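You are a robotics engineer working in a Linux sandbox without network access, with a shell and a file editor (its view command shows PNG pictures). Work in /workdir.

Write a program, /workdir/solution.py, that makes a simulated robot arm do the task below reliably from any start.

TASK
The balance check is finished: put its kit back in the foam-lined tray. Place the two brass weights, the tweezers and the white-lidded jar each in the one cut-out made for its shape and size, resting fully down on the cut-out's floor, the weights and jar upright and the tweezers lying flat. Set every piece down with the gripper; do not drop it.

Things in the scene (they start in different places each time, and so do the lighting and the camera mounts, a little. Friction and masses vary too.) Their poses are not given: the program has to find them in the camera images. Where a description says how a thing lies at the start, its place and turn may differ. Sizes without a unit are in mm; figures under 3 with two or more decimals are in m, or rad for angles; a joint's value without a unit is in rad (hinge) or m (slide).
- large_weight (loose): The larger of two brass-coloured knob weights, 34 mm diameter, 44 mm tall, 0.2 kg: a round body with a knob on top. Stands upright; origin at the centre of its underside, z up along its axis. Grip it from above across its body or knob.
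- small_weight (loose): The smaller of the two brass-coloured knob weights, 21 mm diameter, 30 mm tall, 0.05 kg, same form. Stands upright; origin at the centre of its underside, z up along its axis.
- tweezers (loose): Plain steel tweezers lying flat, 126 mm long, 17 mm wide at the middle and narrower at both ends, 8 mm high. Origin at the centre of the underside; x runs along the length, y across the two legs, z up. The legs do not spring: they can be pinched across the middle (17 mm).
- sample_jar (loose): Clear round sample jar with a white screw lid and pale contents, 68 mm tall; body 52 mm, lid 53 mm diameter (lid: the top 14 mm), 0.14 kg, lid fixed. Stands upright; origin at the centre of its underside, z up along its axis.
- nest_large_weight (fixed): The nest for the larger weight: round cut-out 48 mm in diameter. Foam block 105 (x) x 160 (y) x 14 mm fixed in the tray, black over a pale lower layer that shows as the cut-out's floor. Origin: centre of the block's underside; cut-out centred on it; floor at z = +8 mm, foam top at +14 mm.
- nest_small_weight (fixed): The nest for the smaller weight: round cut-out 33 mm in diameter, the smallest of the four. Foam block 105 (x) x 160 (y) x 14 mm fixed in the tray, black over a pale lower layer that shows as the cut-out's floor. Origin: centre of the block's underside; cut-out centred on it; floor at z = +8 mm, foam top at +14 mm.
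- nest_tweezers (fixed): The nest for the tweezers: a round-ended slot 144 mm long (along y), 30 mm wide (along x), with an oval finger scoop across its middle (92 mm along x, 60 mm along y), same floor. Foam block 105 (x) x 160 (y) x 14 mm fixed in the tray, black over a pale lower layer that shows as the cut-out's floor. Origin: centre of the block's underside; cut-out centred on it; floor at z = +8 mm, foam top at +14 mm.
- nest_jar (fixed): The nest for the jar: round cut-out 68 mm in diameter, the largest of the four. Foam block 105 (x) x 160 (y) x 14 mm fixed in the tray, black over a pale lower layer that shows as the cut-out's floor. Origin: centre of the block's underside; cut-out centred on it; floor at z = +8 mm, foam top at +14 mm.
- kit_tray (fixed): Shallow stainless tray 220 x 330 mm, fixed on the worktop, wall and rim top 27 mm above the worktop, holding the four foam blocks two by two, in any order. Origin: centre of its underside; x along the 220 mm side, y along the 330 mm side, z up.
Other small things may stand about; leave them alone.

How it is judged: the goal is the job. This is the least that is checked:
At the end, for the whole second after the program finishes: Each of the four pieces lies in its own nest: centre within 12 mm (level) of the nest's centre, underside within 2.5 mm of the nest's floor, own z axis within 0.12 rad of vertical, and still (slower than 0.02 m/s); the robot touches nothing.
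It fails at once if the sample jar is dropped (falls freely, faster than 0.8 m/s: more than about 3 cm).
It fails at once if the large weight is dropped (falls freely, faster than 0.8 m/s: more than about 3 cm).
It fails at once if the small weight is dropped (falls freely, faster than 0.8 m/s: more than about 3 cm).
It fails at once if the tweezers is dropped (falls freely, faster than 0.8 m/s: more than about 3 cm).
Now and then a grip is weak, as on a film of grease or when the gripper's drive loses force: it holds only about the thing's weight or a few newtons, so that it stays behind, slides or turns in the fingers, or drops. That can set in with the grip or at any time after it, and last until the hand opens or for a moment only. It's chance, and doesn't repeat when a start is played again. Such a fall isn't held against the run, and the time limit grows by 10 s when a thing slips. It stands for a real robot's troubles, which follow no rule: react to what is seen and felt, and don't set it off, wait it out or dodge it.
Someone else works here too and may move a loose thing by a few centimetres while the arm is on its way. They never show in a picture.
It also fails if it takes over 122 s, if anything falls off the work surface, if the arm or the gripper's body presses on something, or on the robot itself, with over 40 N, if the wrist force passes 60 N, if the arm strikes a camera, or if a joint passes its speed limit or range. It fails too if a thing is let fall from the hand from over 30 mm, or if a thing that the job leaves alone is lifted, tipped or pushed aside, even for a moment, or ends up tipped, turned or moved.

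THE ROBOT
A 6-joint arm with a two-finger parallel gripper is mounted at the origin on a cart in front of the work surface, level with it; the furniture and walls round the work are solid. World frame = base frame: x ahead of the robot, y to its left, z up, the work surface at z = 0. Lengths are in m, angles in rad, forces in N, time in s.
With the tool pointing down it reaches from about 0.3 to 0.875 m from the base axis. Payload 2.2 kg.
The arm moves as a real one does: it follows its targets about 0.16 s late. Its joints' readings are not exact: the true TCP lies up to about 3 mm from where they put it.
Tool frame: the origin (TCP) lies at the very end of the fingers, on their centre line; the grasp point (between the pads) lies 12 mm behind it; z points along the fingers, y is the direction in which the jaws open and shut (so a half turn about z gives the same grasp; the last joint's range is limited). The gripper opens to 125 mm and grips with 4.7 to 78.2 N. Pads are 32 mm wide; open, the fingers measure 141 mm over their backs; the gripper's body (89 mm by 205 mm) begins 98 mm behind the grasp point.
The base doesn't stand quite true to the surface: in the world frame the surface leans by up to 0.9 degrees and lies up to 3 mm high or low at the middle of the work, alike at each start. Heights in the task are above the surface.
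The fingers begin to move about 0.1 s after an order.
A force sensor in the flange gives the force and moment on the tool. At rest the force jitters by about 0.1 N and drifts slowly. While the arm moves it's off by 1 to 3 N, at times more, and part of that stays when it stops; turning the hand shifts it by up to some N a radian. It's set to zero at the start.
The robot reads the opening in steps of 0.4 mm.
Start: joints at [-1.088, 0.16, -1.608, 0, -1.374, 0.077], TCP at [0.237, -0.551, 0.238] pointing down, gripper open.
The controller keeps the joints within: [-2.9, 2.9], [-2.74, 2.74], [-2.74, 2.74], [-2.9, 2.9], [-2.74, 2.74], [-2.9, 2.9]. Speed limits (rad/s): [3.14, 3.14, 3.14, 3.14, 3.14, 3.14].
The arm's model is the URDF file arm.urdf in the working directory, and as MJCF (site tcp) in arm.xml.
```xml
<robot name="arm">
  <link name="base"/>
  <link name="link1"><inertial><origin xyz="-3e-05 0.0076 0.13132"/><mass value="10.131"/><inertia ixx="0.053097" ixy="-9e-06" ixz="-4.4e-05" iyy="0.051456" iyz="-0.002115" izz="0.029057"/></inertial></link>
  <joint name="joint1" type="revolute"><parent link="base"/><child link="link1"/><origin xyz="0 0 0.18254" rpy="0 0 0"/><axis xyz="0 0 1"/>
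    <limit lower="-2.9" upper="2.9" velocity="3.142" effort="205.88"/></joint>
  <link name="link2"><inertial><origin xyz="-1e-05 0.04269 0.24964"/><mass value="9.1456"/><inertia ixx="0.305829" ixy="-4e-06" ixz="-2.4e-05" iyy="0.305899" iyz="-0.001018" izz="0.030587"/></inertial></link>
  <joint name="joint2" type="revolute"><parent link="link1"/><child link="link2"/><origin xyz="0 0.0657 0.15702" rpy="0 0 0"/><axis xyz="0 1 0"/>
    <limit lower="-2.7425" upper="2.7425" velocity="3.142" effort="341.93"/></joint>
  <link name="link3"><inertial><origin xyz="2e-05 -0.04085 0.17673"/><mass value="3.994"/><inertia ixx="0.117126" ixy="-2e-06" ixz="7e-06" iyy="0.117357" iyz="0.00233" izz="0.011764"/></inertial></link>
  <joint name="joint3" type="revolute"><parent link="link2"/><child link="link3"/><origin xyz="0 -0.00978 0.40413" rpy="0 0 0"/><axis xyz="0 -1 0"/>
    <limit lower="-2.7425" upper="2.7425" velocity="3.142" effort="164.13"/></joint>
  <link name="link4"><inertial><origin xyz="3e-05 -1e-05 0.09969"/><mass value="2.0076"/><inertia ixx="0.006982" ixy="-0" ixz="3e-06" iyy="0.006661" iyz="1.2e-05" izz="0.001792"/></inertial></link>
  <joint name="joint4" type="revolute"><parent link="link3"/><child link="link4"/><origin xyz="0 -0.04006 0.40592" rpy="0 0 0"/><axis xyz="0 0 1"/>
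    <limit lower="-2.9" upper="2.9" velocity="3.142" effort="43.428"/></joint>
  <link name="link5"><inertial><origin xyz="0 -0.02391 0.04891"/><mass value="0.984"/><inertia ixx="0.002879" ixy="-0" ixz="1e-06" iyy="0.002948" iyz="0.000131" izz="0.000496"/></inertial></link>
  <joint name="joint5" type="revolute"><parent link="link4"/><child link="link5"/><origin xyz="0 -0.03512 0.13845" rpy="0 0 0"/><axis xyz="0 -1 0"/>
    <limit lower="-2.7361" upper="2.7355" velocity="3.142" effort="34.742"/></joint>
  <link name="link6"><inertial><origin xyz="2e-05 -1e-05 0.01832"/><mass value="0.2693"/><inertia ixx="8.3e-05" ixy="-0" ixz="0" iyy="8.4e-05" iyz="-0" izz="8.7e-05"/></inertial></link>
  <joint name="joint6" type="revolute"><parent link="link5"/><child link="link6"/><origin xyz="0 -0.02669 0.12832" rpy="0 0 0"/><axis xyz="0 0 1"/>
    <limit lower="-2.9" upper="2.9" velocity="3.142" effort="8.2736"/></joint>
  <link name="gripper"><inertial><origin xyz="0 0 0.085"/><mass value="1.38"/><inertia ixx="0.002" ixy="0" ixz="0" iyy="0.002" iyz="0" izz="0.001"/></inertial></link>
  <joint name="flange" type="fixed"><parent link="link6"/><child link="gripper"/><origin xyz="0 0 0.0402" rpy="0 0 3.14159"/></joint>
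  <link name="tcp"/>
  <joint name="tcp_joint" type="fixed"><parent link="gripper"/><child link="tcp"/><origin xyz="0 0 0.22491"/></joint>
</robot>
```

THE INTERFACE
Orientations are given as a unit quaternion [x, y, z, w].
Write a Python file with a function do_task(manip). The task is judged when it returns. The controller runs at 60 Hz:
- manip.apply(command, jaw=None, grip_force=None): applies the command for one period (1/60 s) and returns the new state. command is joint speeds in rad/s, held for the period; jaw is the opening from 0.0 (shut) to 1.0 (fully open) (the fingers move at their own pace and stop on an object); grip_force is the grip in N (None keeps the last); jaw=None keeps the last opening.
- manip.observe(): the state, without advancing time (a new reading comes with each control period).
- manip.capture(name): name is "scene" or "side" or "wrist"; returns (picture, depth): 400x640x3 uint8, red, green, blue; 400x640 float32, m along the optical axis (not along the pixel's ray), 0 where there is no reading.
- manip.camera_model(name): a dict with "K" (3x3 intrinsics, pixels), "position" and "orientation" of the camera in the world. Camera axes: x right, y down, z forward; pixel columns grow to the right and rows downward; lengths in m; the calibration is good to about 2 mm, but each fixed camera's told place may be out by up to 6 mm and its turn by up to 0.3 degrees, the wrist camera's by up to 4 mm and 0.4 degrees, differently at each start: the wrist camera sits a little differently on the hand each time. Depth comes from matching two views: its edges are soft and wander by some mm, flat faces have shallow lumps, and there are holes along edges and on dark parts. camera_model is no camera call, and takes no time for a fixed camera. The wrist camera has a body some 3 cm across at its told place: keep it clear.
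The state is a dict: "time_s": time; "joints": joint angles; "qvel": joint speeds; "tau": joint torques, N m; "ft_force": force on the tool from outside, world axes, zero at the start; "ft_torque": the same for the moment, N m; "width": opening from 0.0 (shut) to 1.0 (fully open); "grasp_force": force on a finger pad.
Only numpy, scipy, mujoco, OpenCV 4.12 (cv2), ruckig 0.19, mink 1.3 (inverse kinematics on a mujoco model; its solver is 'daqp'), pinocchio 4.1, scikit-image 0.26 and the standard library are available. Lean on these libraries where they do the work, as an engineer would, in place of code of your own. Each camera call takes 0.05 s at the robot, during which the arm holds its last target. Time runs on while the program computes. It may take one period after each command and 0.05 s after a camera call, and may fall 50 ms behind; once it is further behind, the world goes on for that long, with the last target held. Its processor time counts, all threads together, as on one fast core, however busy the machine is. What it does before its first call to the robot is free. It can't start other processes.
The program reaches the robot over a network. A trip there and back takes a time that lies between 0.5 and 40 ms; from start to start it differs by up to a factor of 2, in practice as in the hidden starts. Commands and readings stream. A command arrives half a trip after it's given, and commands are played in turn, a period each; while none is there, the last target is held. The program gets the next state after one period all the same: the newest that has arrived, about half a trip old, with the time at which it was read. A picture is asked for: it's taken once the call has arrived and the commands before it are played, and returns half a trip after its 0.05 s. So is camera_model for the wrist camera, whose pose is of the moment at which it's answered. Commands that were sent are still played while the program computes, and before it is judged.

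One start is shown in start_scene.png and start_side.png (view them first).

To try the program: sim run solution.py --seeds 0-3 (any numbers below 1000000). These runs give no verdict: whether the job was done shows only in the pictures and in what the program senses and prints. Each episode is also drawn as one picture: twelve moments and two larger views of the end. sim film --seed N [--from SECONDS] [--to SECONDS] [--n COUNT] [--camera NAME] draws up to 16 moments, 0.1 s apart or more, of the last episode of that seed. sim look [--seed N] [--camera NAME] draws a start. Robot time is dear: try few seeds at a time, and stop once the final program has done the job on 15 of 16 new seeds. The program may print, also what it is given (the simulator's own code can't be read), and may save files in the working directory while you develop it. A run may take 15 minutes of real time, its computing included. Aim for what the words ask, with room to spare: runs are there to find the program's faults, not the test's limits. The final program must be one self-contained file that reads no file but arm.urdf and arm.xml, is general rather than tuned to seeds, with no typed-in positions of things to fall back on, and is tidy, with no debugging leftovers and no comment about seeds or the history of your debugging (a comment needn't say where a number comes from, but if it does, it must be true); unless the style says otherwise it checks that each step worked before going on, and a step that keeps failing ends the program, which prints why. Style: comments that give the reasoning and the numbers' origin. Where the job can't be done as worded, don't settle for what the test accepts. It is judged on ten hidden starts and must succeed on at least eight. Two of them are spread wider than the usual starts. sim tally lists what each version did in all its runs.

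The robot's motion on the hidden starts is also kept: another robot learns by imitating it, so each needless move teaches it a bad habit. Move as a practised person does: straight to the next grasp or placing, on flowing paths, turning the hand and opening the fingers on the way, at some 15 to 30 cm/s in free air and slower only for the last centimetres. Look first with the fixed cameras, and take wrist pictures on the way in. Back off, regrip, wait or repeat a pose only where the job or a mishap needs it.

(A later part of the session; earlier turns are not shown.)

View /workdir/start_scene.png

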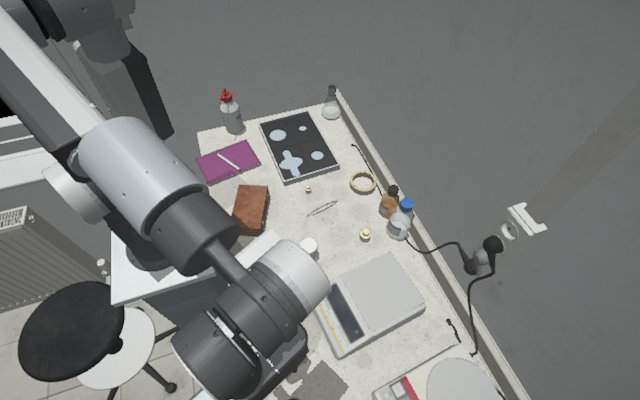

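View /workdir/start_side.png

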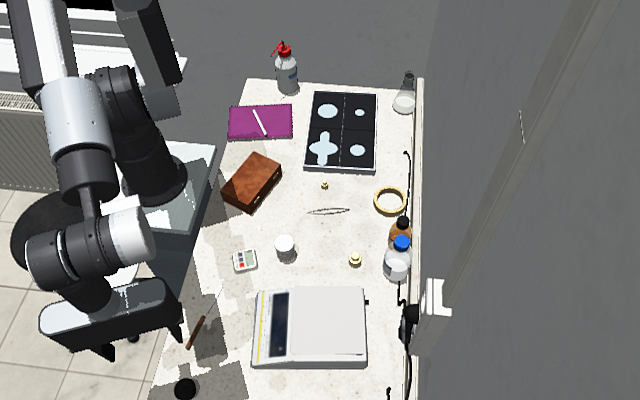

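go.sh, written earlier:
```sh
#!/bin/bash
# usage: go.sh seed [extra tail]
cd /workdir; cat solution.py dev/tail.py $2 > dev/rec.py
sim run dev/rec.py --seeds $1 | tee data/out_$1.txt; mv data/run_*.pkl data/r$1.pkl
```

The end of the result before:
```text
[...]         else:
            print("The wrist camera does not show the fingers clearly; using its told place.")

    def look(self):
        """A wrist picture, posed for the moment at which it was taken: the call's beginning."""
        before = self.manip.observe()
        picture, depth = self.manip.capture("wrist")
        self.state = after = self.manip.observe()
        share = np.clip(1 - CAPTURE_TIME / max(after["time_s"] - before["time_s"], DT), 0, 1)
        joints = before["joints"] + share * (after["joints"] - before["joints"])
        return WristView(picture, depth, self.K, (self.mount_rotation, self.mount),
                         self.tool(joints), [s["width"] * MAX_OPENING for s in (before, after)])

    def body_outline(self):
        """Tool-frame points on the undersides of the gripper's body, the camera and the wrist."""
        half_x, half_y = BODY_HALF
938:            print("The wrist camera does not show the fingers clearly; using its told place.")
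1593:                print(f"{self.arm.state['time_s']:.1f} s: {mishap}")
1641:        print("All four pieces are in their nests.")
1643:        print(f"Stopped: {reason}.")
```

```bash
cd /workdir; md5sum solution.py; sim run solution.py --seeds 300-305
```

```text
982e4806d613699f39f53bbbbed9478b  solution.py
seed 300: ran (21.48 s, 1.04 s of it while the program computed)
  peaks (forces smoothed over 0.04 s; joint_speed as a share of its limit): {'wrist_N': 10.41, 'joint_speed': 0.19}; upsets: ['sample_jar was moved 15 mm at 1.8 s']
  printed:
    13.2 s: the small weight is not seen to sit in its nest
    Stopped: the tweezers can be neither gripped nor pulled clear.
seed 301: ran (32.62 s, 0.78 s of it while the program computed)
  peaks (forces smoothed over 0.04 s; joint_speed as a share of its limit): {'wrist_N': 8.95, 'joint_speed': 0.42}; upsets: ['sample_jar was moved 23 mm at 2.0 s']
  printed:
    26.6 s: the large weight is not seen to sit in its nest
    All four pieces are in their nests.
seed 302: ran (30.25 s, 0.47 s of it while the program computed)
  peaks (forces smoothed over 0.04 s; joint_speed as a share of its limit): {'wrist_N': 10.18, 'joint_speed': 0.47}; upsets: ['sample_jar was moved 35 mm at 2.0 s']
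  printed:
    3.7 s: the small weight slipped
    All four pieces are in their nests.
seed 303: ran (28.91 s, 0.47 s of it while the program computed)
  peaks (forces smoothed over 0.04 s; joint_speed as a share of its limit): {'wrist_N': 8.51, 'joint_speed': 0.5}
  printed:
    All four pieces are in their nests.
seed 304: ran (29.02 s, 0.51 s of it while the program computed)
  peaks (forces smoothed over 0.04 s; joint_speed as a share of its limit): {'wrist_N': 10.02, 'joint_speed': 0.22}
  printed:
    All four pieces are in their nests.
seed 305: ran (28.91 s, 0.62 s of it while the program computed)
  peaks (forces smoothed over 0.04 s; joint_speed as a share of its limit): {'wrist_N': 7.77, 'joint_speed': 0.2}; upsets: ['sample_jar was moved 32 mm at 2.6 s']
  printed:
    All four pieces are in their nests.
seed 300 drawn, picture: /workdir/pics/film_74_300.png
seed 301 drawn, picture: /workdir/pics/film_74_301.png
seed 302 drawn, picture: /workdir/pics/film_74_302.png
seed 303 drawn, picture: /workdir/pics/film_74_303.png
seed 304 drawn, picture: /workdir/pics/film_74_304.png
seed 305 drawn, picture: /workdir/pics/film_74_305.png
6 run
```

View /workdir/pics/film_74_300.png

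View /workdir/pics/film_74_301.png

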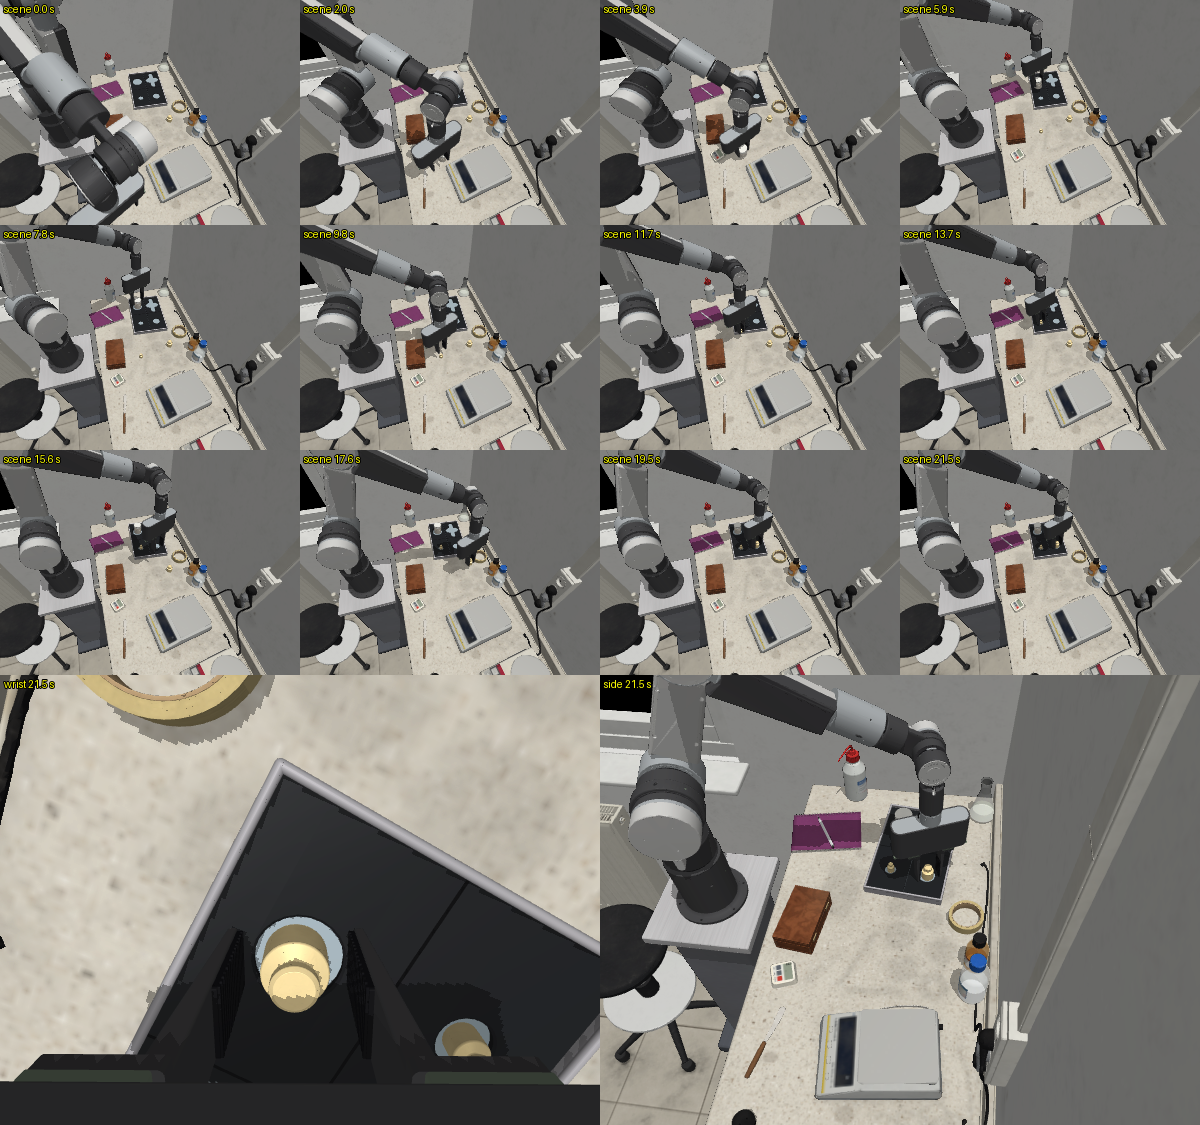

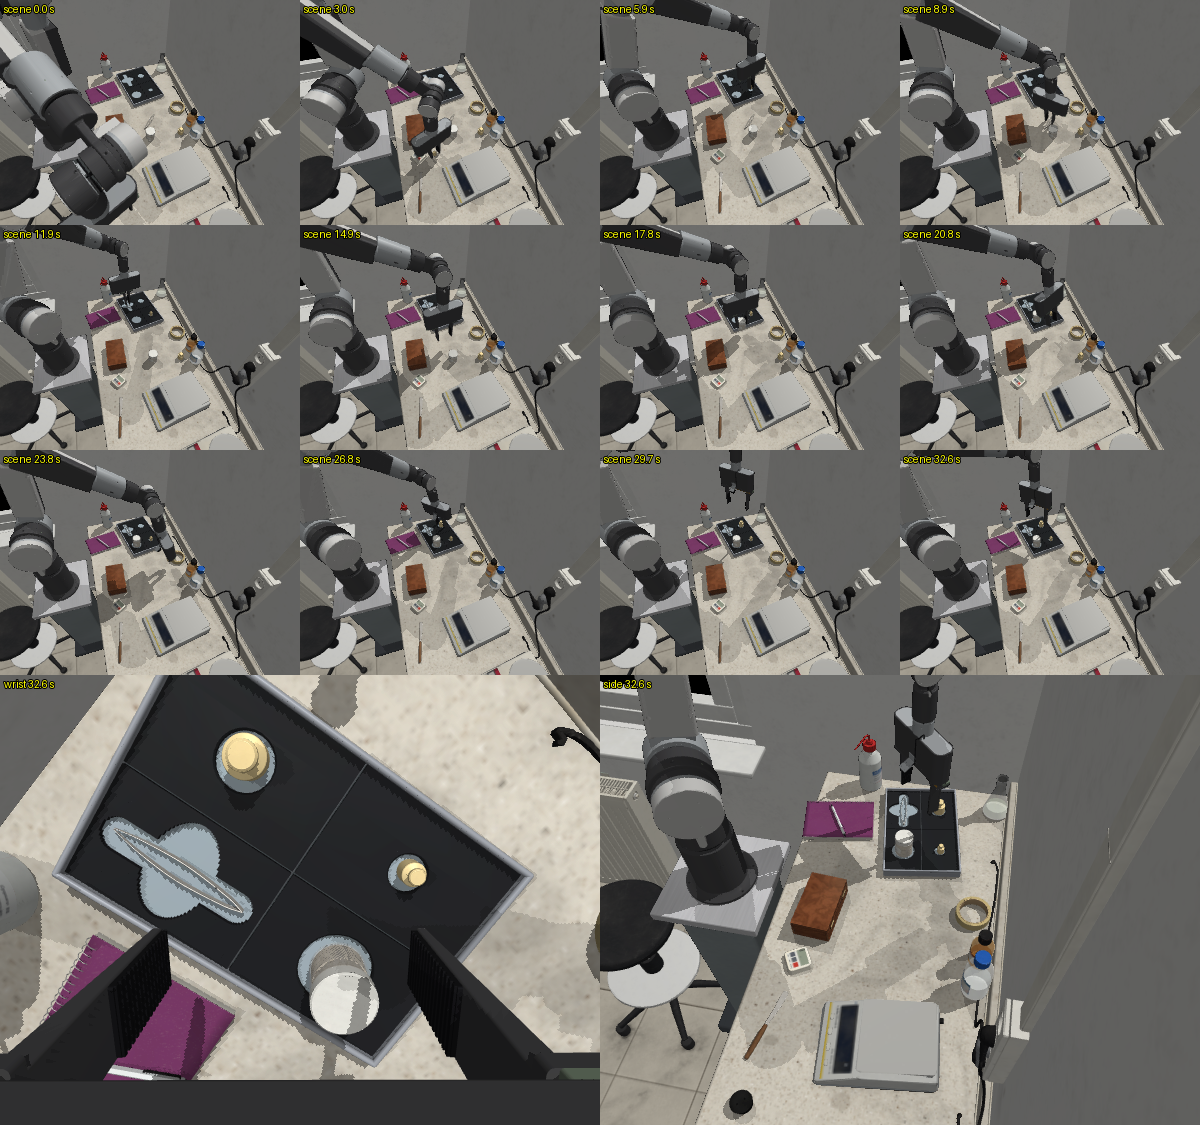

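```bash
cd /workdir; dev/go.sh 300 | tail -42; dev/go.sh 301 | tail -30; cat dev/show.py dev/t2.py dev/tail.py; ls dev
```

```text
  peaks (forces smoothed over 0.04 s; joint_speed as a share of its limit): {'wrist_N': 9.74, 'joint_speed': 0.19}; upsets: ['sample_jar was moved 15 mm at 1.9 s']
  printed:
    0.07 PICK jar [ 406.7 -270.8    0. ] ax [0. 0. 1.] nest [507.6 299.8  11. ]
       2.17 #1 locate_round ['jar'] [ 3.912e+02 -2.729e+02 -3.000e-01] ax [-0.01 -0.01  1.  ] 28ms
       2.58 #2 locate_round ['jar'] [ 389.3 -272.2   -1.4] ax [0.01 0.01 1.  ] 32ms
       3.39 held [-1.4  0.  30.9] ax [-0.  0. -1.] w 52.0 pose [ 0.3895 -0.272   0.0286 -1.1656  0.    ]
       6.05 #3 held_round ['jar'] [488.2 208.6  56.1] ax [0.   0.01 1.  ] 14ms
          hold [-0.4  0.6 29.6] ax [-0.01 -0.   -1.  ]
       6.05 #3 locate_tray [] [551.3 216.4  -2.8] yaw -5.58 20ms
       6.43 #4 held_round ['jar'] [502.9 281.3  43.9] ax [-0.    0.01  1.  ] 21ms
          hold [-0.6 -0.  29.6] ax [-0. -0. -1.]
       6.43 #4 locate_tray [] [551.2 217.3  -3.2] yaw -5.62 20ms
       7.03 contact tcp [507.5 302.2  38.1] cmd 35.0 end 29.4 push [0.3 0.  5.5]
       7.42 #5 locate_round ['jar'] [508.  303.1   8.6] ax [-0.    0.01  1.  ] 43ms
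    7.42 PICK small weight [ 426.4 -117.6    0. ] ax [0. 0. 1.] nest [490.  142.    7.8]
       9.52 #6 locate_round ['small weight'] [ 424.8 -114.9   -1.2] ax [0.01 0.04 1.  ] 20ms
       9.90 #7 locate_round ['small weight'] [ 425.2 -113.    -2.1] ax [0.01 0.02 1.  ] 24ms
       10.60 held [-0.9  0.   9.8] ax [-0.01  0.   -1.  ] w 19.6 pose [ 0.4253 -0.1128  0.0069 -1.1656  0.    ]
       11.93 #8 held_round ['small weight'] [467.8  56.3  54.1] ax [ 0.   -0.02  1.  ] 14ms
          hold [-2.9 -0.1  8.4] ax [ 0.02  0.   -1.  ]
       11.93 #8 locate_tray [] [551.9 217.2  -2.1] yaw -5.66 20ms
       12.32 #9 held_round ['small weight'] [486.4 123.1  43.5] ax [-0.02 -0.03  1.  ] 8ms
          hold [-3.1 -0.3  8.5] ax [ 0.02  0.03 -1.  ]
       12.32 #9 locate_tray [] [552.  217.   -2.7] yaw -5.85 24ms
       12.92 contact tcp [492.8 138.4  17.7] cmd 14.6 end 8.8 push [-1.7 -0.7  5.4]
       13.30 #10 locate_round ['small weight'] [492.  140.9   9.3] ax [ 0.01 -0.01  1.  ] 24ms
    13.30 PICK large weight [616.1 -82.8   0. ] ax [0. 0. 1.] nest [596.9 131.    8.3]
       14.60 #11 locate_round ['large weight'] [ 6.168e+02 -7.850e+01 -5.000e-01] ax [0.01 0.01 1.  ] 28ms
       14.98 #12 locate_round ['large weight'] [617.2 -77.2  -1.3] ax [-0.01  0.02  1.  ] 24ms
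       15.77 held [-0.8  0.  11.1] ax [-0.02  0.   -1.  ] w 32.7 pose [ 0.6171 -0.077   0.0087 -1.1656  0.    ]
       16.97 #13 held_round ['large weight'] [604.7  46.2  53.7] ax [0. 0. 1.] 11ms
          hold [-2.7  0.  10.3] ax [-0.  0. -1.]
       16.97 #13 locate_tray [] [551.4 217.9  -1.7] yaw -5.69 16ms
       17.34 #14 held_round ['large weight'] [598.3 112.   43.9] ax [-0.    0.01  1.  ] 12ms
          hold [-2.5  0.3 10.3] ax [-0.01 -0.   -1.  ]
       17.34 #14 locate_tray [] [551.4 216.2  -1.5] yaw -5.61 24ms
       18.01 contact tcp [599.4 127.3  19.8] cmd 16.7 end 11.8 push [-0.3 -0.1  4.1]
       18.38 #15 locate_round ['large weight'] [598.4 129.5   9.5] ax [0.   0.01 1.  ] 30ms
    18.38 PICK tweezers [760.5 232.    0. ] ax [-0.1   0.99  0.  ] nest [612.6 291.6   9.5]
    Stopped: the tweezers can be neither gripped nor pulled clear.
seed 300 drawn, picture: /workdir/pics/film_75_300.png
1 run
       17.95 #13 locate_tray [] [530.9 270.3  -1.8] yaw 9.44 16ms
       18.32 #14 held_round ['jar'] [491.8 163.1  45.3] ax [-0.01  0.01  1.  ] 20ms
          hold [-1.8 -0.  30.5] ax [-0.01  0.   -1.  ]
       18.32 #14 locate_tray [] [529.9 270.5  -1.3] yaw 9.86 24ms
       18.99 contact tcp [492.5 179.1  39.7] cmd 37.1 end 32.2 push [0.2 0.6 4.2]
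       19.38 #15 locate_round ['jar'] [493.  181.2   9.3] ax [-0.01  0.    1.  ] 44ms
    19.38 PICK large weight [ 665.6 -179.5    0. ] ax [0. 0. 1.] nest [568.7 359.4   9.7]
       21.34 #16 locate_round ['large weight'] [ 6.694e+02 -1.748e+02  3.000e-01] ax [0.01 0.02 1.  ] 32ms
       21.73 #17 locate_round ['large weight'] [ 6.674e+02 -1.736e+02  4.000e-01] ax [0.01 0.   1.  ] 25ms
       22.52 held [-5.9  0.  15. ] ax [ 0.3   0.   -0.95] w 32.7 pose [ 0.6675 -0.1736  0.0151 -0.2195 -0.3   ]
       24.96 #18 held_round ['large weight'] [584.  271.   64.3] ax [-0.02  0.01  1.  ] 8ms
          hold [-4.9  0.1 15.4] ax [ 0.29 -0.01 -0.96]
       24.96 #18 locate_tray [] [529.5 271.3  -1.7] yaw 9.97 24ms
       25.34 #19 held_round ['large weight'] [573.  341.   47.4] ax [-0.01 -0.    1.  ] 20ms
          hold [-4.9  0.9 15.5] ax [ 0.28 -0.   -0.96]
       25.34 #19 locate_tray [] [529.1 272.2  -3. ] yaw 10.00 20ms
       25.99 contact tcp [569.1 362.2  24.9] cmd 21.4 end 16.2 push [-0.1 -1.1  4.4]
       26.38 #20 locate_round ['large weight'] None 16ms
    26.4 s: the large weight is not seen to sit in its nest
       26.45 #21 locate_tray [] [529.3 271.4  -2. ] yaw 9.89 29ms
       26.45 #21 locate_round ['large weight'] None 32ms
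       28.44 #22 locate_tray [] [528.9 271.4  -1.7] yaw 9.78 20ms
       28.44 #22 locate_round ['large weight'] [569.7 361.5   8.9] ax [-0.01  0.02  1.  ] 24ms
       30.16 #23 locate_round ['large weight'] None 24ms
       30.16 #23 locate_round ['small weight'] [598.6 198.8   9.4] ax [-0.01  0.02  1.  ] 28ms
       30.16 #23 locate_round ['jar'] [491.3 180.1   9.3] ax [0.01 0.   1.  ] 28ms
       30.16 #23 locate_tweezers [] [465.5 340.3  10.1] ax [-0.16  0.99  0.  ] 32ms
    All four pieces are in their nests.
seed 301 drawn, picture: /workdir/pics/film_76_301.png
1 run
from t2 import *
def views(seed):
    L=pickle.load(open(f'data/r{seed}.pkl','rb'));return L,lambda i:(lambda p:mkview(p['pic'],p['K'],p['R'],p['p'],p['mR'],p['m'],p['w']))(L['pics'][i])
if __name__=='__main__':
    L,V=views(sys.argv[1]);o=[]
    for i in map(int,sys.argv[2:]):
        v=V(i);o.append(np.hstack([v.picture[...,::-1],hv(v.z,v.valid,-.005,.07)]))
    cv2.imwrite('data/a.png',np.vstack(o))
from t1 import *
from probe import fk
# offline: wrist detectors on the probe pictures, and planning on all starts
def mkview(pic,K,R,p,mR,m,w):
    class F:
        def observe(s):return dict(time_s=0,joints=np.zeros(6),width=w/.125)
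        def capture(s,n):return pic if pic[1].dtype==np.float32 else (pic[0],np.float32(pic[1])/20000)
    A=S.Arm.__new__(S.Arm);A.manip=F();A.K=K;A.mount=m;A.mount_rotation=mR;A.tool=lambda j=None:(R,p);return A.look()
if __name__=='__main__':
  J=S.Job(M(0),S.make_pieces());J.survey();A=J.arm
  log,pics=pickle.load(open('data/probe.pkl','rb'))
  for i in (3,4,7,8,9,10,11):
    tag,n,a,pic,b,cm,c=pics[i];p,R=fk(a['joints']+(b['joints']-a['joints'])/7);t=time.process_time();v=mkview(pic,A.K,R,p,A.mount_rotation,A.mount,b['width']*.125);print(i,'look',time.process_time()-t)
    for P in J.pieces:
        t=time.process_time();r=J.locate(v,P,P.pose.base,.08);t1=time.process_time();ne=S.locate_nest(v,P,J.tray_yaw,.02)
        print('  ',P.name,r and ((r.base*1000).round(1),r.axis.round(2)),round(t1-t,3),'nest',None if ne is None else (ne*1000).round(1),round(time.process_time()-t1,3))
  for k in range(36):
    J=S.Job(M(k),S.make_pieces());J.survey();o=[]
    for P in J.order():
        along=np.arctan2(P.pose.axis[1],P.pose.axis[0]);t=time.process_time()
        ops=[J.grasp_pose(P,y,pi) for y in J.turns(P,along) for pi in ([0] if P.round else [0,.25,-.25,.45,-.45])]
        ol=[J.arm.body_outline(),S.fingertips(P.width+(.022 if P.round else .016))]
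        try:g=J.roomiest(P,ops,ol)
        except S.GiveUp as e:o.append(str(e));continue
        o.append(f'{P.name[:5]} {g[3]:5.2f} {g[4]:5.2f} '+' '.join('%3.0f'%(1000*J.bench.clearance(g[None],x,P)[0]) for x in ol)+' %2.0fms'%(1000*(time.process_time()-t)));J.arm.plan=g[None];P.pose=S.Pose(P.nest,P.pose.axis)
    print(k,' | '.join(o))


# ---- development recorder
import pickle, time as _t, traceback
_LOG={'steps':[],'pics':[]}
class _Rec:
    def __init__(s,m):s.m=m
    def observe(s):return s.m.observe()
    def camera_model(s,n):
        r=s.m.camera_model(n);_LOG.setdefault('models',{})[n]=r;return r
    def capture(s,n):
        r=s.m.capture(n)
        if n!='wrist':_LOG.setdefault(n,r)
        s.last=r;return r
    def apply(s,*a,**k):
        r=s.m.apply(*a,**k);A=_LOG['arm'];_LOG['steps'].append((r,A.pose.copy(),A.jaw,a[0]));return r
def _f(r):
    if isinstance(r,Tray):return f'{(r.centre*1000).round(1)} yaw {np.degrees(r.yaw):.2f}'
    if isinstance(r,Pose):return f'{(r.base*1000).round(1)} ax {r.axis.round(2)}'
    if isinstance(r,np.ndarray):return str((r*1000).round(1))
    return str(r)
def _wrap(name):
    f=globals()[name]
    def g(*a,**k):
        t=_t.process_time();r=f(*a,**k);n=[x.name for x in a if isinstance(x,Piece)]
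        print(f"   {_LOG['arm'].state['time_s']:.2f} #{len(_LOG['pics'])-1} {name} {n} {_f(r)} {1000*(_t.process_time()-t):.0f}ms");return r
    globals()[name]=g
for _n in ('locate_round','locate_tweezers','locate_tray','held_round','held_tweezers'):_wrap(_n)
_look=Arm.look
def _l(s):
    _LOG['arm']=s;v=_look(s)
    _LOG['pics'].append(dict(t=s.state['time_s'],pic=(s.manip.last[0],np.uint16(np.clip(s.manip.last[1],0,3)*20000)),K=s.K,R=v.tool_rotation,p=v.tool_position,mR=s.mount_rotation,m=s.mount,w=s.opening));return v
Arm.look=_l
_y=Arm.yield_to_contact
def _yy(s):
    print(f"   {s.state['time_s']:.2f} contact tcp {_f(s.tool()[1])} cmd {s.pose[2]*1000:.1f} end {s.plan[-1,2]*1000:.1f} push {s.push().round(1)}");_y(s)
Arm.yield_to_contact=_yy
_pk=Job.pick
def _p(s,p):
    print(f"{s.arm.state['time_s']:.2f} PICK {p.name} {_f(p.pose)} nest {_f(s.tray.nest(p))}");_pk(s,p)
    print(f"   {s.arm.state['time_s']:.2f} held {_f(s.hold)} w {s.arm.opening*1000:.1f} pose {s.arm.pose.round(4)}")
Job.pick=_p
_sh=Job.see_hold
def _s(s,v,p):
    r=_sh(s,v,p);print('      hold',_f(s.hold));return r
Job.see_hold=_s
_do=do_task
def do_task(manip):
    try:_do(_Rec(manip))
    except Exception:traceback.print_exc();print(traceback.format_exc())
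    finally:
        _LOG.pop('arm',None);_LOG['pics']=_LOG['pics'][:44];pickle.dump(_LOG,open('/workdir/data/run_%d.pkl'%_t.time_ns(),'wb'))
dbg.py
e1.py
ed.py
go.sh
grab.py
grip.py
m.py
m2.py
m3.py
m4.py
m5.py
m6.py
m7.py
plot.py
probe.py
rec.py
rim.py
salv.py
show.py
t1.py
t10.py
t2.py
t3.py
t4.py
t5.py
t6.py
t7.py
t8.py
t9.py
tail.py
topple.py
u.py
```

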